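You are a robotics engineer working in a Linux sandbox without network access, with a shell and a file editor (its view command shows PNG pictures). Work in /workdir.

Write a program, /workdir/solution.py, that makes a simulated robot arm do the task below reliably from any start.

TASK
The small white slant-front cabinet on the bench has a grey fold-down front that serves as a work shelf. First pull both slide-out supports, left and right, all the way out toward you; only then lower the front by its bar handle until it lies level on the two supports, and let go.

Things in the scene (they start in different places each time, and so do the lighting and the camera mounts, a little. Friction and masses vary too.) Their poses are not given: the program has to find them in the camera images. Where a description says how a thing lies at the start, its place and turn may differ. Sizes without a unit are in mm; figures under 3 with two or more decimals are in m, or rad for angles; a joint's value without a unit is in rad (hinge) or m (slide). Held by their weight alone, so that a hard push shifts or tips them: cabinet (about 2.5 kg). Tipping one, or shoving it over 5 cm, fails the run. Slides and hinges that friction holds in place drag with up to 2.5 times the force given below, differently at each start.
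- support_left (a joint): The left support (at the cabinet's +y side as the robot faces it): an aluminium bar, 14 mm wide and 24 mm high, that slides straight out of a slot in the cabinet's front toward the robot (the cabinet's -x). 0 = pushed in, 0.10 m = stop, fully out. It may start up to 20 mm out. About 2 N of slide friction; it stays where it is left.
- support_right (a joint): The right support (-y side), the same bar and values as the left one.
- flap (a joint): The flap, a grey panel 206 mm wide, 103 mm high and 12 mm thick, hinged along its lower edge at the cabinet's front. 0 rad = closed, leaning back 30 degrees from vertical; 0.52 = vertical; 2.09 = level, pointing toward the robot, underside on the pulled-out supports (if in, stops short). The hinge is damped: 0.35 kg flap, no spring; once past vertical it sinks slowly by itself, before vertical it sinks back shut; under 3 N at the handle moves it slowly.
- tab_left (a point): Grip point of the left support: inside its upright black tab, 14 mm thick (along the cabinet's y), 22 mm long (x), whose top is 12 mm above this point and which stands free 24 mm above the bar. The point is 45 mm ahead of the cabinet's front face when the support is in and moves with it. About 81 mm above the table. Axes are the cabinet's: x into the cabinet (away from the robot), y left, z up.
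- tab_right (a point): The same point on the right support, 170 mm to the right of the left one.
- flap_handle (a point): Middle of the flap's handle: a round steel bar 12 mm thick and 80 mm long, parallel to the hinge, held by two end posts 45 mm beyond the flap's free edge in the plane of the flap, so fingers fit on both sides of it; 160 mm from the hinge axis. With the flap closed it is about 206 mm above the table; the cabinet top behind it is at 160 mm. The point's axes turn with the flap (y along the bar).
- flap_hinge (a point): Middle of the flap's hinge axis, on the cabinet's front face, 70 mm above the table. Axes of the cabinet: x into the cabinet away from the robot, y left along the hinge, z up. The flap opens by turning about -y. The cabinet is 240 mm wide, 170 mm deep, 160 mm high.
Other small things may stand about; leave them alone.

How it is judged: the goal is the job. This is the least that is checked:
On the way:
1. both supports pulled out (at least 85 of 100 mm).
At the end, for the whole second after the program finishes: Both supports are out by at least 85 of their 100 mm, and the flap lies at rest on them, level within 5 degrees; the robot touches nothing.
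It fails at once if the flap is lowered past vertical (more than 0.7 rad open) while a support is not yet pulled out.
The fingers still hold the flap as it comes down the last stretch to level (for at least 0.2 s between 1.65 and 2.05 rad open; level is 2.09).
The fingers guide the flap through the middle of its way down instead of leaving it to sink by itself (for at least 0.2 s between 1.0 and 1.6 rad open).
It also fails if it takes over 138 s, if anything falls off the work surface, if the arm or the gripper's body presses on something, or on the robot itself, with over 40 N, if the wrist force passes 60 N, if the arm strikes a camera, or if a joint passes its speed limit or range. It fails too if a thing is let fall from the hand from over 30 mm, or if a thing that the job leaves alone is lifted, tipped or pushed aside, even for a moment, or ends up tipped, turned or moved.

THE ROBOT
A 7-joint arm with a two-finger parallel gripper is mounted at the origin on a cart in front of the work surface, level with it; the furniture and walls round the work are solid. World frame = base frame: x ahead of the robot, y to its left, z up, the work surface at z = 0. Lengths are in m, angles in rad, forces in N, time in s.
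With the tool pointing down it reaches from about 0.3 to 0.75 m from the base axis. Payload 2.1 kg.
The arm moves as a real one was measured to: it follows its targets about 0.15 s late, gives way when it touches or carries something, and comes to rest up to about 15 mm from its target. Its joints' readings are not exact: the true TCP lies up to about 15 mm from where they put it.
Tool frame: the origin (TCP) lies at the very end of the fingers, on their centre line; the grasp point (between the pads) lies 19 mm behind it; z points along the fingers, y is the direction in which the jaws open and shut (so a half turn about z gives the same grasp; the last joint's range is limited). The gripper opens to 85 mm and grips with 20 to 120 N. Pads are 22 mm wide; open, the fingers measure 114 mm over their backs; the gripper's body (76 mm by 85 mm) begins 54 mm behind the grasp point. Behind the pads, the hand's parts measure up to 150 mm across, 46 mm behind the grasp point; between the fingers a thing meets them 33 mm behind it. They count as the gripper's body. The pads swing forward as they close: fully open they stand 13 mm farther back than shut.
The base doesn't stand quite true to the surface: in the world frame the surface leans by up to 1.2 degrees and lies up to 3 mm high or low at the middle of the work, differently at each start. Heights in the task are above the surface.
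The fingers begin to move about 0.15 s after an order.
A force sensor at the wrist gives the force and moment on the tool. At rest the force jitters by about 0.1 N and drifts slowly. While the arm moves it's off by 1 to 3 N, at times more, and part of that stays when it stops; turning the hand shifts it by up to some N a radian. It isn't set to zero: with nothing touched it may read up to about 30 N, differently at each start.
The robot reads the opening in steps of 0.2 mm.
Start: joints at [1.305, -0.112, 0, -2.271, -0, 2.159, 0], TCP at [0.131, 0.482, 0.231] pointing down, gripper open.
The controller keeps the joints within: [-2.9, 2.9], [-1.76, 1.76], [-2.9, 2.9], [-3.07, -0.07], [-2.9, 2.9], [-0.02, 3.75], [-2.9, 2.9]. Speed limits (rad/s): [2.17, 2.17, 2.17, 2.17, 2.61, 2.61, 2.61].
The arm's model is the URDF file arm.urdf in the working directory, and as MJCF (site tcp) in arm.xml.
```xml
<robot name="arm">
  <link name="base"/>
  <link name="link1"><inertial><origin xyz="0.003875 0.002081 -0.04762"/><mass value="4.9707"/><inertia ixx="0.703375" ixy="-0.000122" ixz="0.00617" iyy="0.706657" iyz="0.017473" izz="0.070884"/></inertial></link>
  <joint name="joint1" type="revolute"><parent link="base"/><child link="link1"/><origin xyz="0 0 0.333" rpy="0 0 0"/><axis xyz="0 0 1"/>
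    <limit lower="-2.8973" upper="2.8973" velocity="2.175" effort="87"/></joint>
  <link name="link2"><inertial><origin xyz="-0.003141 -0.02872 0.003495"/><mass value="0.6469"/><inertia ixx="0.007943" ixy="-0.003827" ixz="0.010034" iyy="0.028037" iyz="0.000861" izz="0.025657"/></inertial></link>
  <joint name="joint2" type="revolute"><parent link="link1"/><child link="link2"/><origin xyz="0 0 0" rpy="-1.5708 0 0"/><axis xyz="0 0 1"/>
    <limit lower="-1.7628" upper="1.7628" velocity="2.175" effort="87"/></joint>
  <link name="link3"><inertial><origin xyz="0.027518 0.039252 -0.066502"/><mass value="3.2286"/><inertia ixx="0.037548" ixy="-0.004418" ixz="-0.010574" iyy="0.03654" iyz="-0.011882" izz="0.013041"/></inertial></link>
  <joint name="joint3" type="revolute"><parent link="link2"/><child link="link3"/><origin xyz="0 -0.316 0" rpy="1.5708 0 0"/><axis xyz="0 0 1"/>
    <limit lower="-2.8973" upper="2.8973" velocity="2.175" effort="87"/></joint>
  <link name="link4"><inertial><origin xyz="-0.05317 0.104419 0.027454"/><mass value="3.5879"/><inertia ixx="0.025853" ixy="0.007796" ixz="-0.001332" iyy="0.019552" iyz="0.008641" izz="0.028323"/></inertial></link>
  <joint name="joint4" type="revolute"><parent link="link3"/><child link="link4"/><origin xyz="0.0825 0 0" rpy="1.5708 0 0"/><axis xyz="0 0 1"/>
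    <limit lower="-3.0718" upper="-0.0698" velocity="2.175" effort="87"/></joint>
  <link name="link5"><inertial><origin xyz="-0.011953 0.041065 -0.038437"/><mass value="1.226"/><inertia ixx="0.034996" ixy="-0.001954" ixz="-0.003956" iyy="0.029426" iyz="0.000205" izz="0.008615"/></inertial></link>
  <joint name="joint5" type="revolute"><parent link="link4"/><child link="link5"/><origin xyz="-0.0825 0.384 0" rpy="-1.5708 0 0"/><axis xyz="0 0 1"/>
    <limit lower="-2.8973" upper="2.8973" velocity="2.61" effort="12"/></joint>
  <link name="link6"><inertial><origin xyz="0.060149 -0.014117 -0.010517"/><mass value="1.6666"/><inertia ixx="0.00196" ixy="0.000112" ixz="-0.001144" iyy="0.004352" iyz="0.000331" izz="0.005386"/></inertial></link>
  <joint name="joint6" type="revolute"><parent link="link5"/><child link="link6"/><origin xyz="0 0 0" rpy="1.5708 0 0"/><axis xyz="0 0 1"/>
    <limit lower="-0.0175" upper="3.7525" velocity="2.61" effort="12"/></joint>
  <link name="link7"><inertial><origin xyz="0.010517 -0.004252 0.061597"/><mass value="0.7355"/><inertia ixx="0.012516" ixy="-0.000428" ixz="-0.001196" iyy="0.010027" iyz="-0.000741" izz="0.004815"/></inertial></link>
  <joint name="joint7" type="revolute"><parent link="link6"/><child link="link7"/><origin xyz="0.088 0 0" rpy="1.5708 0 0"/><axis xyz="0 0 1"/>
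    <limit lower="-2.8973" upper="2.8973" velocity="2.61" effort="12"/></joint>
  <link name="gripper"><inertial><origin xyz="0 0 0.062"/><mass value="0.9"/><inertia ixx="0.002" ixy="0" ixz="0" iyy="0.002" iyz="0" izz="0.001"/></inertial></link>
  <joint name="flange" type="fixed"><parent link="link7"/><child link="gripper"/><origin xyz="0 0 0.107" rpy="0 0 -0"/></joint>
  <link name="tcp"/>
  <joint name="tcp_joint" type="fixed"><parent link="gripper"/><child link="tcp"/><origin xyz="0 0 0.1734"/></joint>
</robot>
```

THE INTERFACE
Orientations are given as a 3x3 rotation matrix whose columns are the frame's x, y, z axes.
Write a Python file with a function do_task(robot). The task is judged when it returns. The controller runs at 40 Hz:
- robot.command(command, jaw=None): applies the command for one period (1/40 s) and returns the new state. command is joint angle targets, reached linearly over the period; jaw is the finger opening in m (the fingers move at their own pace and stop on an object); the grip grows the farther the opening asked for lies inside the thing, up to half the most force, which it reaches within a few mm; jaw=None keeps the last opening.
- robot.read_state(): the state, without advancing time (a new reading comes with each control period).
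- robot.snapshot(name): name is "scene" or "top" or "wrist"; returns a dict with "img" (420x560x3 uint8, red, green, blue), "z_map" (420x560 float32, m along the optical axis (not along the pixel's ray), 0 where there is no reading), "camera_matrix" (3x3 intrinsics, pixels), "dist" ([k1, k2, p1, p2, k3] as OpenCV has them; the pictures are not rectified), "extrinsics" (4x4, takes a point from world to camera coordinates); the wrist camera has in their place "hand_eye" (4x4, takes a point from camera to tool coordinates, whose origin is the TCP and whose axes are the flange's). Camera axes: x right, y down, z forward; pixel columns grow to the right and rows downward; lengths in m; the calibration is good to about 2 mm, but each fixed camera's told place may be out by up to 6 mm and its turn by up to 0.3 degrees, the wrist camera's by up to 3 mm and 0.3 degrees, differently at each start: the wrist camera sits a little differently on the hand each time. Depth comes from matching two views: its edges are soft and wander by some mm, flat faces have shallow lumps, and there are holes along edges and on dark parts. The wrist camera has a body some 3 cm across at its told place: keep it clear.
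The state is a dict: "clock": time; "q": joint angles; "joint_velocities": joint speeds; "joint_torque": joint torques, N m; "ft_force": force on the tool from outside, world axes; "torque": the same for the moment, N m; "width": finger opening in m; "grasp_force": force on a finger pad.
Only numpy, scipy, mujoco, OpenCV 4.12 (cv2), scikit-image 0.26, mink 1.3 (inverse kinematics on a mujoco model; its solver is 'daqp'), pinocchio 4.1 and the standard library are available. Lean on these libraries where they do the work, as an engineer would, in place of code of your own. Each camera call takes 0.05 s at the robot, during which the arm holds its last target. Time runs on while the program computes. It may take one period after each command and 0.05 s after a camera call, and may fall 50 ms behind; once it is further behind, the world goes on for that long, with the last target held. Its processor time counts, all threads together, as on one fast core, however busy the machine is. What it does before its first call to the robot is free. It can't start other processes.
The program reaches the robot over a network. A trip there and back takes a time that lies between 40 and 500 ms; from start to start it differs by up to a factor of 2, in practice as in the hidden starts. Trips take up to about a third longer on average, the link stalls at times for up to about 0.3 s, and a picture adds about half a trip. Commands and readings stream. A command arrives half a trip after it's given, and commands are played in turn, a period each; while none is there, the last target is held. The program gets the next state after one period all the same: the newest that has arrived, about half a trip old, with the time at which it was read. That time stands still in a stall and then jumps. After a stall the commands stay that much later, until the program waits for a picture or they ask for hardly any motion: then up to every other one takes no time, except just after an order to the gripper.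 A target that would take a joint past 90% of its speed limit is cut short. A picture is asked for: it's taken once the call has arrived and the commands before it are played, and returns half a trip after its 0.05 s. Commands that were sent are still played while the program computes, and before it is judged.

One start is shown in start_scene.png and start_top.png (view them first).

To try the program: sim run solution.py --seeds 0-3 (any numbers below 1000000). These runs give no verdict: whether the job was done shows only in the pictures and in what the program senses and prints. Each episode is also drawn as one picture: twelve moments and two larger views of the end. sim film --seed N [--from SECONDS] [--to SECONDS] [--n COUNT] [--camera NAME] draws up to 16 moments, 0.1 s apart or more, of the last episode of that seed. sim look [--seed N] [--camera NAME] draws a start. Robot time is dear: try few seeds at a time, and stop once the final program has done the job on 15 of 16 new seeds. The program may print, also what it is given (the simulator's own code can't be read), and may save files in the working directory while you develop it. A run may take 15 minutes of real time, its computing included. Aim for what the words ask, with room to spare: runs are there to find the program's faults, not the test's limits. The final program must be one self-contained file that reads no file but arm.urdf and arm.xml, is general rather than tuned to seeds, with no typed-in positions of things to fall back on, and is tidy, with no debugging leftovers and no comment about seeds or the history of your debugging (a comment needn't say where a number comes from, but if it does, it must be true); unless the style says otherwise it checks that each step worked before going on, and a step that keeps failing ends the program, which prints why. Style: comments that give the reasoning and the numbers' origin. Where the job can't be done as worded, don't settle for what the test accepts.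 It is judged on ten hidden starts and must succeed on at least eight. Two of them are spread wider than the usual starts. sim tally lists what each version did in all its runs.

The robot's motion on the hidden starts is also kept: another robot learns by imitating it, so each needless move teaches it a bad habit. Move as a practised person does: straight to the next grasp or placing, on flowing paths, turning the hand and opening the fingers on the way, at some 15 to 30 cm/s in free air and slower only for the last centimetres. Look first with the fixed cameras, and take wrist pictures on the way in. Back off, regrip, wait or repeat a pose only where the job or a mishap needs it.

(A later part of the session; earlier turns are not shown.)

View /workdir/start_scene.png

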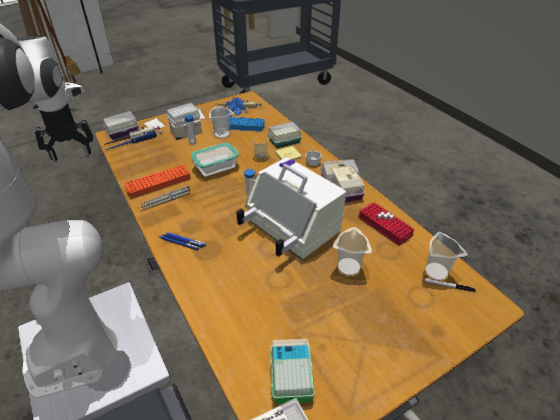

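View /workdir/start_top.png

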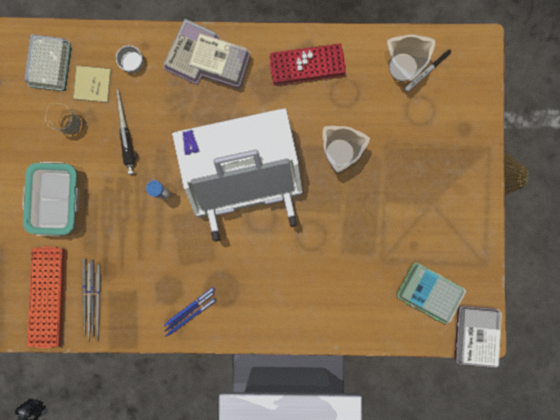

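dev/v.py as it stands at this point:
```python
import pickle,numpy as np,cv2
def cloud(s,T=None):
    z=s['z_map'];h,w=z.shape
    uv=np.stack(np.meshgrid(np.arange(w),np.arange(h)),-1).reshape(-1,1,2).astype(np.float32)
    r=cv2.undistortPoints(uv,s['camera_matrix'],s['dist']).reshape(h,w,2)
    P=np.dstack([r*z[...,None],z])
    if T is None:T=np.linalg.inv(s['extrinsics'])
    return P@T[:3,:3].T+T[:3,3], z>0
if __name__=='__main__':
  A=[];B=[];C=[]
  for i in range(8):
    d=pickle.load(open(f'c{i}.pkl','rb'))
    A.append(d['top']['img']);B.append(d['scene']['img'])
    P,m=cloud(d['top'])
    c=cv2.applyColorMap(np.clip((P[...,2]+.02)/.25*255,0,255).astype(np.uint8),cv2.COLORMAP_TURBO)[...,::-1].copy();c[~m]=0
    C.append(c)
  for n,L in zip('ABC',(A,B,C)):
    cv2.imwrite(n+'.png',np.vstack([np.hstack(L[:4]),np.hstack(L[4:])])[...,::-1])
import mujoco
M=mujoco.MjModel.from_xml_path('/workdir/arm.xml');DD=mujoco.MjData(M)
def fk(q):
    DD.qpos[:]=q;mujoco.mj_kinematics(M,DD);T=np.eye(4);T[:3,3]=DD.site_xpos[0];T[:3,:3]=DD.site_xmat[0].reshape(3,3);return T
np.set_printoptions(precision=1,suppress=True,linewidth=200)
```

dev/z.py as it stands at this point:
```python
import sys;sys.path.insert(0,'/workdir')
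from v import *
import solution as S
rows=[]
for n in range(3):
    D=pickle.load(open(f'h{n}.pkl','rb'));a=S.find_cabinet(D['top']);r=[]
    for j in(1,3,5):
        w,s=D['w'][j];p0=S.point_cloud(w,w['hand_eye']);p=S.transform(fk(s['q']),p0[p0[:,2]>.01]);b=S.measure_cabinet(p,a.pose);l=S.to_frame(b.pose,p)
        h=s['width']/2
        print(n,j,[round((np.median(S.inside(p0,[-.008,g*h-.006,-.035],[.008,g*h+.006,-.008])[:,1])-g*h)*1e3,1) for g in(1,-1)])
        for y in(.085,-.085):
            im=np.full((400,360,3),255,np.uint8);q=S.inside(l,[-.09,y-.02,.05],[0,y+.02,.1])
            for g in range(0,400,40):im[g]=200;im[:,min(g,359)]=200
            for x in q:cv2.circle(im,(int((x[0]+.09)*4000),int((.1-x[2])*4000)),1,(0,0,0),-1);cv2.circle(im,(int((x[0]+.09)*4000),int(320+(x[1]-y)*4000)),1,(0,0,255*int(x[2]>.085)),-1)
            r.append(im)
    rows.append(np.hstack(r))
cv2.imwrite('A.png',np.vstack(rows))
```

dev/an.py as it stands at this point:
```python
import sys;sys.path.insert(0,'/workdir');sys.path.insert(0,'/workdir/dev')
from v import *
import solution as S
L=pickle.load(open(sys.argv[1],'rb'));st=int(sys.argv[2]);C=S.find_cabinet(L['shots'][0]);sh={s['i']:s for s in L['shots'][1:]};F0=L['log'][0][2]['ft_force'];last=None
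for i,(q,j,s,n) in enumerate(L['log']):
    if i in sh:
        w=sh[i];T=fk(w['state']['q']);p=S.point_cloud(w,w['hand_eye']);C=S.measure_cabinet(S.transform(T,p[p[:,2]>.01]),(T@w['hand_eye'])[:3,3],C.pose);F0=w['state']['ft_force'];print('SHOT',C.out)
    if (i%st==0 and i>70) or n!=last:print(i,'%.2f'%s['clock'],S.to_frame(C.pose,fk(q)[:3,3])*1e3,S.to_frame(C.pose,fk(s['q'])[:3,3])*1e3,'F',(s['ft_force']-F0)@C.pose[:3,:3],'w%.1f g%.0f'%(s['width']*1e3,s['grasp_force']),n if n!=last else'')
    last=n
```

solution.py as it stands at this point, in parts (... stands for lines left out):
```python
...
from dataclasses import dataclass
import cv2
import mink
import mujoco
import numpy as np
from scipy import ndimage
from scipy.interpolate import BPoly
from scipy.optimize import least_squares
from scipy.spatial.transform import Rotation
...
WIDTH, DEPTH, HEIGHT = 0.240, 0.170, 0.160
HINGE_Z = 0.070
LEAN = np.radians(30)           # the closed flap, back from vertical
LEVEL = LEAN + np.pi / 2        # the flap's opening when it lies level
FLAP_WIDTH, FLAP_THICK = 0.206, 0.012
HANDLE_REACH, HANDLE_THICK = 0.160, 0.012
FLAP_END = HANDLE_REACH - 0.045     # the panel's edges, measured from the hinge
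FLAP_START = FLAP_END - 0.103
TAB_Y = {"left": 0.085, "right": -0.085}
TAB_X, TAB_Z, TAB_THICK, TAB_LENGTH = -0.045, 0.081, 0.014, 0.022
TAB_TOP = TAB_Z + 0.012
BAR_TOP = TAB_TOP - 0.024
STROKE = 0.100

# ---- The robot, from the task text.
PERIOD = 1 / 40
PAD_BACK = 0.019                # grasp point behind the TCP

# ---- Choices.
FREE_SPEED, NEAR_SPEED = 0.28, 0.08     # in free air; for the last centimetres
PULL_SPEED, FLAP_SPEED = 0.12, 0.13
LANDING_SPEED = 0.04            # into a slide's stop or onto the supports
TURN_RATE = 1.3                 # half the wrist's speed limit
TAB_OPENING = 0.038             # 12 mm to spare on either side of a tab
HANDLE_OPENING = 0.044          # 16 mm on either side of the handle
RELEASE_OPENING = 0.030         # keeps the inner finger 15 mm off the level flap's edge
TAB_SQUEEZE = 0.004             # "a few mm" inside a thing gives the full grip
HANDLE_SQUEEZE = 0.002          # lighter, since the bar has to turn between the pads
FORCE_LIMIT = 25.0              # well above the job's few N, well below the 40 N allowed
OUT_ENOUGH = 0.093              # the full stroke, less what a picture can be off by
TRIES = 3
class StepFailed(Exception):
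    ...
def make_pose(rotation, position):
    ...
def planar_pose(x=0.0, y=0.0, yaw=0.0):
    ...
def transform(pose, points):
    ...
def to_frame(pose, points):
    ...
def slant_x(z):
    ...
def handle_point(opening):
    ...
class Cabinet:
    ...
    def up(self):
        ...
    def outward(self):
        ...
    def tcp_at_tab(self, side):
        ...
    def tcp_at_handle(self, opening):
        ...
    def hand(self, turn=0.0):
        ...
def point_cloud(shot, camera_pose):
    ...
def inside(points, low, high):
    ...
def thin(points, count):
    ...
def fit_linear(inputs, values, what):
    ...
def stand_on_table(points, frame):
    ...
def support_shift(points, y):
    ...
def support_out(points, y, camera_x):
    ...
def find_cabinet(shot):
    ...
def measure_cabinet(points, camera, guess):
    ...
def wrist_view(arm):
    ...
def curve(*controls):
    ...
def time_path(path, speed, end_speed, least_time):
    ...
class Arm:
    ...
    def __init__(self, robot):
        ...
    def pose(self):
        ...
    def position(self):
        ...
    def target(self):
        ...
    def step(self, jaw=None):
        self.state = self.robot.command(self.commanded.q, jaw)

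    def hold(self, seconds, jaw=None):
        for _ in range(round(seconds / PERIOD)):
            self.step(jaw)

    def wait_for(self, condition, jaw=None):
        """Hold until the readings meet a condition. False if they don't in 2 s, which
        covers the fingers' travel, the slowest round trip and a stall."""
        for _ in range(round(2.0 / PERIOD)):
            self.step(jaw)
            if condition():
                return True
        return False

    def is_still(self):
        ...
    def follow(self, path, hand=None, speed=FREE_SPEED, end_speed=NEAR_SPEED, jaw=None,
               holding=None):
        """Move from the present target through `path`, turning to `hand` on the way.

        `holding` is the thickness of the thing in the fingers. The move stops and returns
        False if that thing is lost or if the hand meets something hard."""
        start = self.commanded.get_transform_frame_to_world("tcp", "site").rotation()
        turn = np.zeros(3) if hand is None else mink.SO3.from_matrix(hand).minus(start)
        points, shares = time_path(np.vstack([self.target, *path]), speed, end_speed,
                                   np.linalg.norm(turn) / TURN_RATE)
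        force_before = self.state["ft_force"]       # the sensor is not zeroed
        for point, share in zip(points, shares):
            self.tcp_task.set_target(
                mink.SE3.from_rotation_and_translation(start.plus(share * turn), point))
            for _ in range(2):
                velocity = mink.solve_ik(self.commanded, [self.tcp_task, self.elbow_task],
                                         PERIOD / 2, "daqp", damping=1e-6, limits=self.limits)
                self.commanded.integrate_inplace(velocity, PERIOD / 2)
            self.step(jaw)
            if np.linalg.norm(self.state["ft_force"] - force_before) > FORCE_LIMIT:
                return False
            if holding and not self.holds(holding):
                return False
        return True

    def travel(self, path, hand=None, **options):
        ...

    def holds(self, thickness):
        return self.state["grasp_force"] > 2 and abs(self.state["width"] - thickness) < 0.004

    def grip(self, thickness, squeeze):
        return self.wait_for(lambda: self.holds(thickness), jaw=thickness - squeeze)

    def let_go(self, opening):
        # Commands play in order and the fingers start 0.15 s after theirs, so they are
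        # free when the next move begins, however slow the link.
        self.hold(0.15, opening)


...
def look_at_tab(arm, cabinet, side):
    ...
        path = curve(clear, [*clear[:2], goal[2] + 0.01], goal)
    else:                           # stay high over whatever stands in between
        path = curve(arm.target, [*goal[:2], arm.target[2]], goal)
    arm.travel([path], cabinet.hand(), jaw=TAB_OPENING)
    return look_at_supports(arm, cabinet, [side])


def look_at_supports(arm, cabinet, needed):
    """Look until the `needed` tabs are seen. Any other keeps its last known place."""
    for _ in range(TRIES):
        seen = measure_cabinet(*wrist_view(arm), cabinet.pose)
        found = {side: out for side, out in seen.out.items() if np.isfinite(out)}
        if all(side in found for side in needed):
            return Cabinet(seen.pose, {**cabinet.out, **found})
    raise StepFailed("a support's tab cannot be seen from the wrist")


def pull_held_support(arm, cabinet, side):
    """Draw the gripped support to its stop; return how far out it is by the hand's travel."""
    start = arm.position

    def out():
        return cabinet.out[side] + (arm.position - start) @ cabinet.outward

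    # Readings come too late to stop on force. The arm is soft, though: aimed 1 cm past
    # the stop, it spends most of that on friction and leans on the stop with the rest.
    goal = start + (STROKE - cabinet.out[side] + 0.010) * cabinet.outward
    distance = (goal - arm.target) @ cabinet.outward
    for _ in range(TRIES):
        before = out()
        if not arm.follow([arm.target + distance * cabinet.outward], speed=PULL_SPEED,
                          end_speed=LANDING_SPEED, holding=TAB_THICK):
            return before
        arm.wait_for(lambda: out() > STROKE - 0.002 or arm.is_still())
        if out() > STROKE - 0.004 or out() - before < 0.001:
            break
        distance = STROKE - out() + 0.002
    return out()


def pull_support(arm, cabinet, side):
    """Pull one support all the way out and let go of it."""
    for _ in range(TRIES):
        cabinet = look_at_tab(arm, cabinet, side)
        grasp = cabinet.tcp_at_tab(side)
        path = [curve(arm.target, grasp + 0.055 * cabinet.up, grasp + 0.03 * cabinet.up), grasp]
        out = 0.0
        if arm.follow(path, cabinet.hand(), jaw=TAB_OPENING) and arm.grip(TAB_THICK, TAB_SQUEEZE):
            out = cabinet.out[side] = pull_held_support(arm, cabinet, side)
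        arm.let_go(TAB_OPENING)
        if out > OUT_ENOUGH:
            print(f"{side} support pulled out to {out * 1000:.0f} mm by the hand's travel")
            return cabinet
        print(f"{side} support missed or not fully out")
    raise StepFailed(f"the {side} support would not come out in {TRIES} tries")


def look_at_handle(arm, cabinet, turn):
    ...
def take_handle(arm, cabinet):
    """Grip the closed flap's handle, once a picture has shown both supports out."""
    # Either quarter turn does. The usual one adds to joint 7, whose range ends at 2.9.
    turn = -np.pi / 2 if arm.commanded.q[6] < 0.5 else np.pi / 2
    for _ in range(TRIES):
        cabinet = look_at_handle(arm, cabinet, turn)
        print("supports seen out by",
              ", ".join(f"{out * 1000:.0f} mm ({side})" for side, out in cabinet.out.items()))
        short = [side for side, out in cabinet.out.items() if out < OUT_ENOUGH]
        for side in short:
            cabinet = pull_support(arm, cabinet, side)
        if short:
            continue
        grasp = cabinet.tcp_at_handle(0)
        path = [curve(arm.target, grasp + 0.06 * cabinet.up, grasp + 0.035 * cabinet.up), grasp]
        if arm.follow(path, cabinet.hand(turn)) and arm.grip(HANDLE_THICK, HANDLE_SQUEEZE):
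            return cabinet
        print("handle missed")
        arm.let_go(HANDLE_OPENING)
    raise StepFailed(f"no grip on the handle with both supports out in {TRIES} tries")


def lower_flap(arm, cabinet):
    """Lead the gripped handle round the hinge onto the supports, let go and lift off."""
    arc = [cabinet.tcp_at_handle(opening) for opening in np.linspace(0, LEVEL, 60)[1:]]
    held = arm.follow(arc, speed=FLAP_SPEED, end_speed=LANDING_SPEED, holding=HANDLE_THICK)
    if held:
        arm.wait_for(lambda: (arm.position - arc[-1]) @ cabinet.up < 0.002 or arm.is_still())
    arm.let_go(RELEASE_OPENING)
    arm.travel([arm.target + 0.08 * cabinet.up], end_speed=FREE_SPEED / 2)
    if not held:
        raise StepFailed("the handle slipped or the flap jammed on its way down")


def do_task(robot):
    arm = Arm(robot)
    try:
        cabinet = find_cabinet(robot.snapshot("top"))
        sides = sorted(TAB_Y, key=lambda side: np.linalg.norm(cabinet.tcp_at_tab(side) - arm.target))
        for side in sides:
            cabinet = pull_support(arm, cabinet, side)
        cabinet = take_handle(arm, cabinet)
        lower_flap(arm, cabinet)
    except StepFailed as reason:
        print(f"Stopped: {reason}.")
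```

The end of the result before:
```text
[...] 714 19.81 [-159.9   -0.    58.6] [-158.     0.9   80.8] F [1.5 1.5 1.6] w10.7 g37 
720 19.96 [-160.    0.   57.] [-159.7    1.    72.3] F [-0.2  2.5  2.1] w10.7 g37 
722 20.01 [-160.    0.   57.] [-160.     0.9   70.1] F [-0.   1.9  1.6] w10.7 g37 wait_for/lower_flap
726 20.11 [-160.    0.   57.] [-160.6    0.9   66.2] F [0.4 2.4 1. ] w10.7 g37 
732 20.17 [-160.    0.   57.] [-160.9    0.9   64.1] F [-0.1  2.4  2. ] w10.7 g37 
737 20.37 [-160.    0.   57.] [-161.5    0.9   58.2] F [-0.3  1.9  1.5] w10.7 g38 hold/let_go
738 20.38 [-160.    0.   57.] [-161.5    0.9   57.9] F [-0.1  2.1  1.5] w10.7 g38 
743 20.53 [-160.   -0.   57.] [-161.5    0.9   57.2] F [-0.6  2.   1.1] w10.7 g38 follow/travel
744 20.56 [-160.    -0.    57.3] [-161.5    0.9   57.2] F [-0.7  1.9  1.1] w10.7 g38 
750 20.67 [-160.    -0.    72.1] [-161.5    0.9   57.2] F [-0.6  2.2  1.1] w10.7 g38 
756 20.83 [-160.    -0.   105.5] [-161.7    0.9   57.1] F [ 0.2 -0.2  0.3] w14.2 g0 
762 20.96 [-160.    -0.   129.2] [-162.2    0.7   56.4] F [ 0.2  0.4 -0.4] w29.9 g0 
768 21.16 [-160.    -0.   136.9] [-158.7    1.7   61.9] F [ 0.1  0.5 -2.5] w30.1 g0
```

```bash
cd /workdir; cat > dev/ed.py <<'E'
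s=open('/workdir/solution.py').read()
def sub(a,b,new):
    global s
    i=s.index(a);j=s.index(b,i);s=s[:i]+new+s[j:]
def rep(a,b):
    global s
    assert a in s,a
    s=s.replace(a,b)
def save():open('/workdir/solution.py','w').write(s)
E
cat > dev/edit.py <<'E'
from ed import *
sub('    def wait_for','        start = self.commanded.get','''    def wait_for(self, condition, patience):
        """Hold until the readings meet a condition; False if they don't in `patience` seconds."""
        for _ in range(round(patience / PERIOD)):
            if condition():
                return True
            self.step()
        return condition()

    def follow(self, path, hand=None, speed=FREE_SPEED, end_speed=NEAR_SPEED, jaw=None,
               end_jaw=None, holding=None):
        """Move from the present target through `path`, turning to `hand` on the way.

        `jaw` is ordered at once. `end_jaw` is ordered 0.2 s before the end: the fingers'
        delay and travel then bring them to the thing just after the hand has arrived.
        `holding` is the thickness of the thing in the fingers. The move stops and returns
        False if that thing is lost or if the hand meets something hard."""
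''')
rep("for point, share in zip(points, shares):","for index, (point, share) in enumerate(zip(points, shares)):")
rep('''            self.step(jaw)
            if np.linalg''','''            self.step(end_jaw if (len(points) - index) * PERIOD <= 0.2 else jaw)
            if np.linalg''')
sub('    def grip(','    def let_go','''    def grasp(self, goal, hand, thickness, squeeze):
        """Come down on a thing, the last 3 cm straight along the fingers, and grip it."""
        back = -hand[:, 2]
        path = [curve(self.target, goal + 0.055 * back, goal + 0.03 * back), goal]
        return (self.follow(path, hand, end_jaw=thickness - squeeze)
                and self.wait_for(lambda: self.holds(thickness), 2 * READING_DELAY))

''')
rep('''PAD_BACK = 0.019                # grasp point behind the TCP
''','''PAD_BACK = 0.019                # grasp point behind the TCP
READING_DELAY = 1.0             # at worst: the arm's lag, a 0.5 s round trip and a 0.3 s stall
''')
sub('def look_at_supports','def pull_held','''def look_at_supports(arm, cabinet, needed):
    """Measure the cabinet and the `needed` tabs. Any other, if hidden, keeps its last place."""
    for _ in range(TRIES):
        try:
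            seen = measure_cabinet(*wrist_view(arm), cabinet.pose)
        except StepFailed as reason:
            print(f"wrist picture rejected: {reason}")
            continue
        found = {side: out for side, out in seen.out.items() if np.isfinite(out)}
        if all(side in found for side in needed):
            return Cabinet(seen.pose, {**cabinet.out, **found})
        print("wrist picture rejected: a tab is not in it")
    raise StepFailed(f"no usable wrist picture in {TRIES} tries")


''')
rep("aimed 1 cm past","aimed 12 mm past");rep("cabinet.out[side] + 0.010)","cabinet.out[side] + 0.012)")
rep("""it spends most of that on friction and leans on the stop with the rest.""","""it pulls there with about 6 N (measured), enough for the 5 N of the
    # stiffest slide and too little to drag the cabinet.""")
rep("out() > STROKE - 0.002 or arm.is_still())","out() > STROKE - 0.002, READING_DELAY)")
sub("        grasp = cabinet.tcp_at_tab(side)\n","            out = cabinet.out[side] =",'''        out = 0.0
        if arm.grasp(cabinet.tcp_at_tab(side), cabinet.hand(), TAB_THICK, TAB_SQUEEZE):
''')
sub("        grasp = cabinet.tcp_at_handle(0)\n","            return cabinet",'''        if arm.grasp(cabinet.tcp_at_handle(0), cabinet.hand(turn), HANDLE_THICK, HANDLE_SQUEEZE):
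''')
rep("< 0.002 or arm.is_still())","< 0.002, READING_DELAY)")
rep('''def do_task''','''def check_flap(arm, cabinet):
    """Measure the lowered flap's slope against the table, from where the hand has ended."""
    points, _ = wrist_view(arm)
    panel = inside(to_frame(stand_on_table(points, cabinet.pose), points),
                   [0.02 - FLAP_END, 0.02 - FLAP_WIDTH / 2, HINGE_Z - 0.02],
                   [-0.01 - FLAP_START, FLAP_WIDTH / 2 - 0.02, HEIGHT])
    slope = np.degrees(np.arctan(-fit_linear(panel[:, :2], panel[:, 2], "the lowered flap")[0]))
    if abs(slope) > 3:
        raise StepFailed(f"the flap lies {slope:.1f} degrees off level")
    print(f"Done: the flap lies on the supports, {slope:.1f} degrees off level.")


def do_task''')
rep("        lower_flap(arm, cabinet)\n","        lower_flap(arm, cabinet)\n        check_flap(arm, cabinet)\n")
save()
E
python dev/edit.py
cat solution.py dev/tail.py | sed 's/^    arm.let_go(RELEASE_OPENING)/    try: check_flap(arm,cabinet)\n    except StepFailed as e: print("held:",e)\n    print("z above",(arm.position-arc[-1])@cabinet.up)\n&/' > logged.py; sim run logged.py --seeds 0,2,5
```

```text
seed 0: ran (26.47 s, 0.26 s of it while the program computed)
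  peaks (forces smoothed over 0.04 s; joint_speed as a share of its limit): {'wrist_N': 8.57, 'joint_speed': 0.55}
  printed:
    left support pulled out to 99 mm by the hand's travel
    right support pulled out to 98 mm by the hand's travel
    supports seen out by 100 mm (left), 99 mm (right)
    held: the lowered flap is not in the picture
    z above 0.00010774362258215403
    Done: the flap lies on the supports, -0.2 degrees off level.
    dev/r_37015.pkl
seed 2: ran (24.66 s, 0.18 s of it while the program computed)
  peaks (forces smoothed over 0.04 s; joint_speed as a share of its limit): {'wrist_N': 8.08, 'joint_speed': 0.58}
  printed:
    left support pulled out to 98 mm by the hand's travel
    right support pulled out to 99 mm by the hand's travel
    supports seen out by 100 mm (left), 100 mm (right)
    held: the lowered flap is not in the picture
    z above 0.00018518064672458197
    Done: the flap lies on the supports, -0.3 degrees off level.
    dev/r_4421.pkl
seed 5: ran (24.76 s, 0.17 s of it while the program computed)
  peaks (forces smoothed over 0.04 s; joint_speed as a share of its limit): {'wrist_N': 8.26, 'joint_speed': 0.49}
  printed:
    left support pulled out to 98 mm by the hand's travel
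    right support pulled out to 99 mm by the hand's travel
    supports seen out by 100 mm (left), 100 mm (right)
    held: the lowered flap is not in the picture
    z above -0.00011208315640383088
    Done: the flap lies on the supports, -0.2 degrees off level.
    dev/r_88445.pkl
seed 0 drawn, picture: /workdir/pics/film_15_0.png
seed 2 drawn, picture: /workdir/pics/film_15_2.png
seed 5 drawn, picture: /workdir/pics/film_15_5.png
3 run
```

```bash
cd /workdir/dev; cat > z.py <<'E'
import sys;sys.path.insert(0,'/workdir')
from v import *
import solution as S
from scipy.spatial.transform import Rotation as R
rows=[]
for f in sys.argv[1:]:
    L=pickle.load(open(f,'rb'));C0=C=S.find_cabinet(L['shots'][0])
    for k,w in enumerate(L['shots'][1:]):
        T=fk(w['state']['q']);p=S.point_cloud(w,w['hand_eye'])
        if k<3:
            C=S.measure_cabinet(S.transform(T,p[p[:,2]>.01]),(T@w['hand_eye'])[:3,3],C.pose);X=np.linalg.inv(C0.pose)@C.pose;print(X[:3,3]*1e3,np.degrees(R.from_matrix(X[:3,:3]).as_rotvec()))
        else:
            p=S.transform(T,p);l=S.to_frame(S.stand_on_table(p,C.pose),p);q=S.inside(l,[-.1,.035,.05],[-.02,.09,.11]);c=S.fit_linear(q[:,:2],q[:,2],'');print('  slope %.2f'%np.degrees(-c[0]))
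    a,b=L['shots'][0]['img'],L['end'][0]['img']
    rows.append(np.hstack([L['shots'][4]['img'],L['end'][1]['img'],cv2.absdiff(a,b)]))
cv2.imwrite('A.png',np.vstack(rows)[...,::-1])
E
python z.py r_37015.pkl r_4421.pkl r_88445.pkl; cd ..; python dev/an.py dev/r_37015.pkl 8
```

View /workdir/dev/A.png

```text
[13.4  0.1 -0.2] [-0.4 -1.5 -0.1]
[ 8.6 -5.4 -2.1] [-0.8 -1.3  0.7]
[ 8.  -6.4 -1.8] [-0.5 -1.  -0.3]
  slope 2.26
  slope -0.25
[11.2 -4.1 -0.5] [-0.4 -1.2  0.9]
[ 4.4 -7.6 -2.7] [-0.8 -0.9  1. ]
[  3.9 -10.4  -2.7] [-0.8 -1.   0. ]
  slope 2.55
  slope -0.28
[12.6 10.7  9.6] [ 0.8 -1.4 -1.9]
[9.3 8.  9.1] [ 0.3 -1.3 -1.9]
[11.3  2.1  7.1] [ 0.2 -1.4 -1.4]
  slope 1.22
  slope -0.25
0 0.46 [-518.8  509.9  211.3] [-518.9  510.   211.3] F [0. 0. 0.] w85.3 g0 follow/travel
72 2.29 [-176.3  196.4  197.3] [-278.8  293.6  205.1] F [ 5.4 -0.4  0.5] w37.9 g0 
80 2.44 [-135.8  159.3  189.7] [-250.3  263.5  204.5] F [ 4.9 -0.6 -1.5] w37.9 g0 
88 2.67 [-96.  122.8 177.5] [-208.7  218.6  202. ] F [ 5.8 -2.7 -0.3] w37.9 g0 
96 2.83 [-65.8  95.  159.5] [-178.9  188.1  197.3] F [ 5.5 -2.5  0.1] w37.9 g0 
104 3.02 [-56.1  86.1 144. ] [-138.9  151.   190.9] F [ 6.6 -5.5  2.6] w37.9 g0 
112 3.23 [-55.  85. 138.] [-99.9 113.7 178.5] F [ 7.4 -6.5  0.7] w37.9 g0 
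114 3.27 [-55.  85. 138.] [-91.  105.1 174.1] F [ 8.  -5.6  1.3] w37.9 g0 hold/wrist_view
120 3.49 [-55.  85. 138.] [-65.6  82.9 150.8] F [ 8.1 -5.9 -1.3] w37.9 g0 
SHOT {'left': np.float64(0.0173431376672311), 'right': np.float64(0.010605256474803315)}
122 4.18 [-64.7  84.  140.5] [-69.1  81.2 138.5] F [ 0.  -0.2 -0.2] w37.9 g0 follow/grasp
128 4.37 [-63.7  84.4 129.9] [-69.1  81.2 138.5] F [-0.  -0.  -0.1] w37.9 g0 
136 4.50 [-62.4  85.   93.1] [-69.1  81.2 138.5] F [ 0.1 -0.1 -0. ] w37.9 g0 
144 4.74 [-62.3  85.   75.2] [-69.1  81.2 138.5] F [-0.1 -0.1 -0. ] w37.9 g0 
152 4.93 [-62.3  85.   72. ] [-67.5  81.7 133.8] F [0.9 0.7 2.5] w37.9 g0 wait_for/grasp
160 5.14 [-62.3  85.   72. ] [-68.4  82.5  94.8] F [-2.1 -1.5 -3.3] w37.9 g0 
168 5.33 [-62.3  85.   72. ] [-66.4  82.9  70.8] F [ 0.1 -0.2 -1.8] w37.4 g0 
176 5.56 [-62.3  85.   72. ] [-64.7  83.   67.9] F [-0.4 -0.7 -2.2] w12.8 g58 
177 5.58 [-62.4  85.   72. ] [-64.7  83.   67.9] F [-0.5 -0.9 -1. ] w12.8 g59 follow/pull_held_support
184 5.69 [-69.2  85.   72. ] [-64.7  83.   67.9] F [-0.5 -0.8 -1.2] w12.8 g59 
192 5.90 [-92.2  85.   72. ] [-64.7  83.   67.9] F [-0.5 -0.8 -1.2] w12.8 g59 
200 6.14 [-115.3   85.    72. ] [-64.7  83.   67.9] F [-0.5 -0.8 -1.2] w12.8 g59 
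208 6.33 [-133.   85.   72.] [-65.2  83.   67.7] F [ 5.8 -1.9  2.4] w12.8 g59 
216 6.57 [-144.9   85.    72. ] [-85.4  82.7  68.1] F [ 5.5 -2.5  2.6] w12.8 g59 
224 6.76 [-153.4   85.    72. ] [-108.9   82.6   68.5] F [ 5.6 -1.5  2.1] w12.8 g59 
232 6.94 [-159.1   85.    72. ] [-125.8   82.6   68.9] F [ 5.2 -0.7  1.5] w12.8 g59 
237 7.08 [-159.4   85.    72. ] [-133.1   82.6   69. ] F [ 5.3 -0.7  1.4] w12.8 g59 wait_for/pull_held_support
240 7.15 [-159.4   85.    72. ] [-136.2   82.6   69.1] F [ 5.6 -0.2  2. ] w12.8 g59 
248 7.33 [-159.4   85.    72. ] [-143.6   82.6   69.2] F [ 5.7 -0.9  1.3] w12.8 g59 
252 7.42 [-159.4   85.    72. ] [-147.1   82.7   69.3] F [ 4.8 -0.5  1.3] w12.8 g59 hold/let_go
256 7.55 [-159.4   85.    72. ] [-150.3   82.5   69.4] F [ 6.7 -1.7 -0.1] w12.8 g59 
258 7.60 [-159.4   85.    72. ] [-150.9   82.4   69.4] F [ 6.1 -1.2  0. ] w12.8 g59 follow/travel
264 7.73 [-159.    84.5   82.9] [-151.1   82.4   69.4] F [ 6.5 -1.  -0.2] w12.8 g59 
272 7.91 [-145.8   63.8  121.7] [-151.1   82.4   69.4] F [ 6.4 -1.1 -0.4] w12.8 g59 
280 8.17 [-118.6   19.4  136.3] [-157.9   82.8   66.6] F [-0.8 -0.3 -0.7] w37.9 g0 
288 8.34 [-90.3 -27.4 139.6] [-150.8   83.7   81.1] F [-1.   0.1 -0.5] w37.9 g0 
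296 8.57 [-68.1 -64.3 139.1] [-128.    50.9  128.1] F [1.2 0.2 0.4] w37.9 g0 
304 8.76 [-57.9 -81.1 138.2] [-107.5   -1.1  143.3] F [1.6 0.2 1.2] w37.9 g0 
312 8.95 [-55.6 -85.  138. ] [-84.9 -40.9 142.9] F [-1.5 -1.9 -0.2] w37.9 g0 
313 8.97 [-55.6 -85.  138. ] [-81.9 -45.6 142.5] F [ 0.2 -1.6  1.8] w37.9 g0 hold/wrist_view
320 9.16 [-55.6 -85.  138. ] [-64.  -73.6 138. ] F [ 1.2 -1.6  0.6] w37.9 g0 
SHOT {'left': np.float64(0.10198933038690916), 'right': np.float64(0.010341642242345905)}
321 9.83 [-52.4 -80.  138.9] [-50.5 -81.2 136. ] F [ 0.  -0.2  0.2] w37.9 g0 follow/grasp
328 10.02 [-54.  -82.8 124.4] [-50.5 -81.2 136. ] F [-0.1 -0.1  0.2] w37.9 g0 
336 10.22 [-55.3 -85.   89.8] [-50.5 -81.2 136. ] F [-0.  -0.1  0.1] w37.9 g0 
344 10.33 [-55.3 -85.   74. ] [-50.6 -81.2 135.9] F [ 0.2 -0.   0.3] w37.9 g0 
351 10.59 [-55.3 -85.   72. ] [-59.7 -83.  111.6] F [-0.2 -0.1  1.1] w37.9 g0 wait_for/grasp
352 10.62 [-55.3 -85.   72. ] [-60.4 -83.3 106.7] F [ 0.6 -1.2 -0.1] w37.9 g0 
360 10.80 [-55.3 -85.   72. ] [-61.  -83.9  76.4] F [-0.7 -1.4 -1.1] w37.9 g0 
368 10.97 [-55.3 -85.   72. ] [-60.  -83.9  67.6] F [ 0.2 -0.1 -0.9] w23.5 g0 
371 11.05 [-55.4 -85.   72. ] [-59.5 -84.3  67.9] F [-3.5  6.   8.8] w12.8 g60 follow/pull_held_support
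376 11.18 [-58.4 -85.   72. ] [-59.4 -84.2  68.1] F [-1.4 -0.4 -1.3] w12.8 g59 
384 11.34 [-79.2 -85.   72. ] [-59.4 -84.2  68.1] F [-1.4 -0.2 -1.1] w12.8 g59 
392 11.62 [-103.1  -85.    72. ] [-59.4 -84.2  68.1] F [-1.5 -0.3 -1.1] w12.8 g59 
400 11.81 [-124.7  -85.    72. ] [-59.8 -84.2  67.9] F [2.9 0.7 2.3] w12.8 g60 
408 12.01 [-139.9  -85.    72. ] [-73.6 -84.   68. ] F [3.6 1.4 3.2] w12.8 g60 
416 12.20 [-150.2  -85.    72. ] [-98.1 -83.7  68.4] F [3.4 1.3 4. ] w12.8 g60 
424 12.42 [-158.2  -85.    72. ] [-122.2  -83.4   68.8] F [1.5 2.6 2.4] w12.8 g60 
432 12.62 [-161.3  -85.    72. ] [-137.1  -83.2   69.1] F [2.2 1.8 2.6] w12.8 g60 
434 12.66 [-161.3  -85.    72. ] [-139.4  -83.2   69.1] F [2.6 1.3 2.3] w12.8 g60 wait_for/pull_held_support
440 12.79 [-161.3  -85.    72. ] [-145.8  -83.1   69.2] F [2.  1.8 2.1] w12.8 g60 
443 12.86 [-161.3  -85.    72. ] [-148.5  -83.1   69.3] F [2.2 1.4 2.1] w12.8 g60 hold/let_go
448 13.01 [-161.3  -85.    72. ] [-151.   -82.8   69.3] F [ 6.6  1.5 -0.3] w12.8 g59 
449 13.03 [-161.3  -85.    72. ] [-151.3  -82.8   69.3] F [6.4 1.9 0.5] w12.8 g59 follow/travel
456 13.22 [-161.3  -85.    87.9] [-152.4  -82.8   69.3] F [ 6.2  1.9 -0.2] w12.8 g59 
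464 13.38 [-157.5  -83.9  140.6] [-152.4  -82.8   69.3] F [ 6.2  2.  -0.2] w12.8 g59 
472 13.61 [-137.1  -76.9  190.3] [-159.7  -84.1   66.5] F [-0.7  0.2 -1.2] w42.2 g0 
480 13.78 [-98.8 -63.2 226.3] [-154.   -87.1   81.4] F [-0.6 -1.1 -1.5] w44.1 g0 
488 14.01 [-51.1 -46.  247.3] [-141.8  -87.5  147.8] F [-0.9 -3.1  2. ] w44.1 g0 
496 14.21 [ -0.3 -27.5 257.7] [-122.9  -76.6  205.3] F [-0.7 -3.3  1.7] w44.1 g0 
504 14.42 [ 45.1 -11.  261.3] [-85.  -58.3 241. ] F [-1.5 -4.9  0.5] w44.1 g0 
512 14.57 [ 67.6  -2.8 261.6] [-47.3 -44.1 254.1] F [-2.4 -6.2  1.3] w44.1 g0 
520 14.80 [ 75.1  -0.  261.6] [  8.7 -22.1 259.9] F [-4.  -6.5  1.4] w44.1 g0 
523 14.88 [ 75.2  -0.  261.6] [ 26.8 -14.7 260.7] F [-3.8 -7.8 -1.1] w44.1 g0 hold/wrist_view
528 15.02 [ 75.2  -0.  261.6] [ 53.8  -4.6 259.2] F [-4.9 -7.9 -1.2] w44.1 g0 
SHOT {'left': np.float64(0.10033698928494783), 'right': np.float64(0.09903594797974624)}
531 15.71 [ 74.5   3.6 261.6] [ 76.6   3.7 257.8] F [-0.1  0.5  0.1] w44.1 g0 follow/grasp
536 15.83 [ 77.    2.7 255. ] [ 76.6   3.7 257.8] F [-0.1  0.4 -0.1] w44.1 g0 
544 16.02 [ 84.9   0.1 215.7] [ 76.6   3.7 257.8] F [ 0.   0.3 -0.1] w44.1 g0 
552 16.13 [ 85.2   0.  192.9] [ 76.6   3.7 257.8] F [-0.1  0.3 -0.1] w44.1 g0 
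560 16.35 [ 85.2  -0.  186.6] [ 76.2   3.2 254.8] F [-0.3  0.1  1.4] w44.1 g0 
562 16.40 [ 85.2  -0.  186.6] [ 75.6   2.7 250.4] F [-1.2 -0.5  2.5] w44.1 g0 wait_for/grasp
568 16.61 [ 85.2  -0.  186.6] [ 79.1  -0.1 212.1] F [ 0.2 -0.1 -0.5] w44.1 g0 
576 16.82 [ 85.2  -0.  186.6] [ 83.3  -0.4 184.2] F [ 0.1  0.6 -0.7] w44.1 g0 
584 17.02 [ 85.2  -0.  186.6] [ 84.2  -0.4 182.5] F [-0.2  0.2  0.2] w15.6 g0 
586 17.07 [ 85.2  -0.  186.6] [ 83.3  -0.4 182.6] F [-3.8 -0.2 -3. ] w10.9 g31 follow/lower_flap
592 17.24 [ 80.7   0.  189.1] [ 83.1  -0.4 182.7] F [-0.4  0.5 -0.9] w10.7 g35 
600 17.44 [ 59.2  -0.  199.5] [ 83.1  -0.4 182.7] F [-0.5  0.3 -1. ] w10.7 g35 
608 17.60 [ 34.6   0.  207.1] [ 83.1  -0.4 182.7] F [-0.5  0.2 -1.1] w10.7 g35 
616 17.84 [  9.    0.  210.6] [ 78.2  -0.4 185.7] F [ 2.3  0.5 -2.7] w10.7 g34 
624 18.03 [-16.8   0.  210. ] [ 59.5  -0.5 195.6] F [ 2.5 -0.2 -1. ] w10.7 g35 
632 18.18 [-42.1   0.  205.2] [ 40.9  -0.6 202.9] F [ 3.3 -1.2 -1.1] w10.7 g34 
640 18.38 [-66.4   0.  196.5] [ 17.6  -0.6 208.6] F [4.5 0.5 0.1] w10.7 g33 
648 18.57 [-88.9   0.  183.9] [ -5.7  -0.6 210.6] F [2.8 0.2 4.6] w10.7 g34 
656 18.83 [-109.1    0.   167.9] [-38.5  -0.5 207.2] F [0.7 1.  8.3] w10.7 g34 
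664 18.99 [-126.5    0.   148.8] [-58.9  -0.4 200.3] F [ 1.7 -1.2  4.7] w10.7 g34 
672 19.21 [-140.6    0.   127.2] [-86.9  -0.2 185.6] F [-2.6 -0.8  9.1] w10.7 g35 
680 19.42 [-150.9    0.   104.1] [-110.7    0.1  166.8] F [-0.9 -0.7  4.3] w10.7 g36 
688 19.63 [-156.3    0.    85.1] [-130.7    0.4  144. ] F [-1.8 -0.1  3.9] w10.7 g36 
696 19.78 [-158.6    0.    72.6] [-140.7    0.5  128.4] F [0.5 0.1 2.1] w10.7 g37 
704 20.04 [-159.6    0.    63.9] [-152.7    0.7  102. ] F [0.3 1.8 2.1] w10.7 g37 
712 20.24 [-160.     0.    57.6] [-158.1    0.7   84. ] F [-1.   2.5  2.3] w10.7 g38 
718 20.33 [-160.    0.   57.] [-159.5    0.7   77.8] F [-0.7  2.3  1.9] w10.7 g38 wait_for/lower_flap
720 20.38 [-160.    0.   57.] [-160.1    0.7   74.9] F [-0.4  2.8  1.8] w10.7 g38 
728 20.62 [-160.    0.   57.] [-161.7    0.7   64.5] F [-0.5  2.2  1.1] w10.7 g39 
736 20.83 [-160.    0.   57.] [-162.4    0.7   58.3] F [-1.1  2.5  1.5] w10.7 g39 hold/wrist_view
Traceback (most recent call last):
  File "/workdir/dev/an.py", line 7, in <module>
    w=sh[i];T=fk(w['state']['q']);p=S.point_cloud(w,w['hand_eye']);C=S.measure_cabinet(S.transform(T,p[p[:,2]>.01]),(T@w['hand_eye'])[:3,3],C.pose);F0=w['state']['ft_force'];print('SHOT',C.out)
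                                                                     ~~~~~~~~~~~~~~~~~^^^^^^^^^^^^^^^^^^^^^^^^^^^^^^^^^^^^^^^^^^^^^^^^^^^^^^^^^^^^^
  File "/workdir/solution.py", line 235, in measure_cabinet
    skew, distance = fit_linear(flap[:, 1], flap[:, 0] - slant_x(flap[:, 2]), "the closed flap")
                     ~~~~~~~~~~^^^^^^^^^^^^^^^^^^^^^^^^^^^^^^^^^^^^^^^^^^^^^^^^^^^^^^^^^^^^^^^^^
  File "/workdir/solution.py", line 150, in fit_linear
    raise StepFailed(f"{what} is not in the picture")
solution.StepFailed: the closed flap is not in the picture
```

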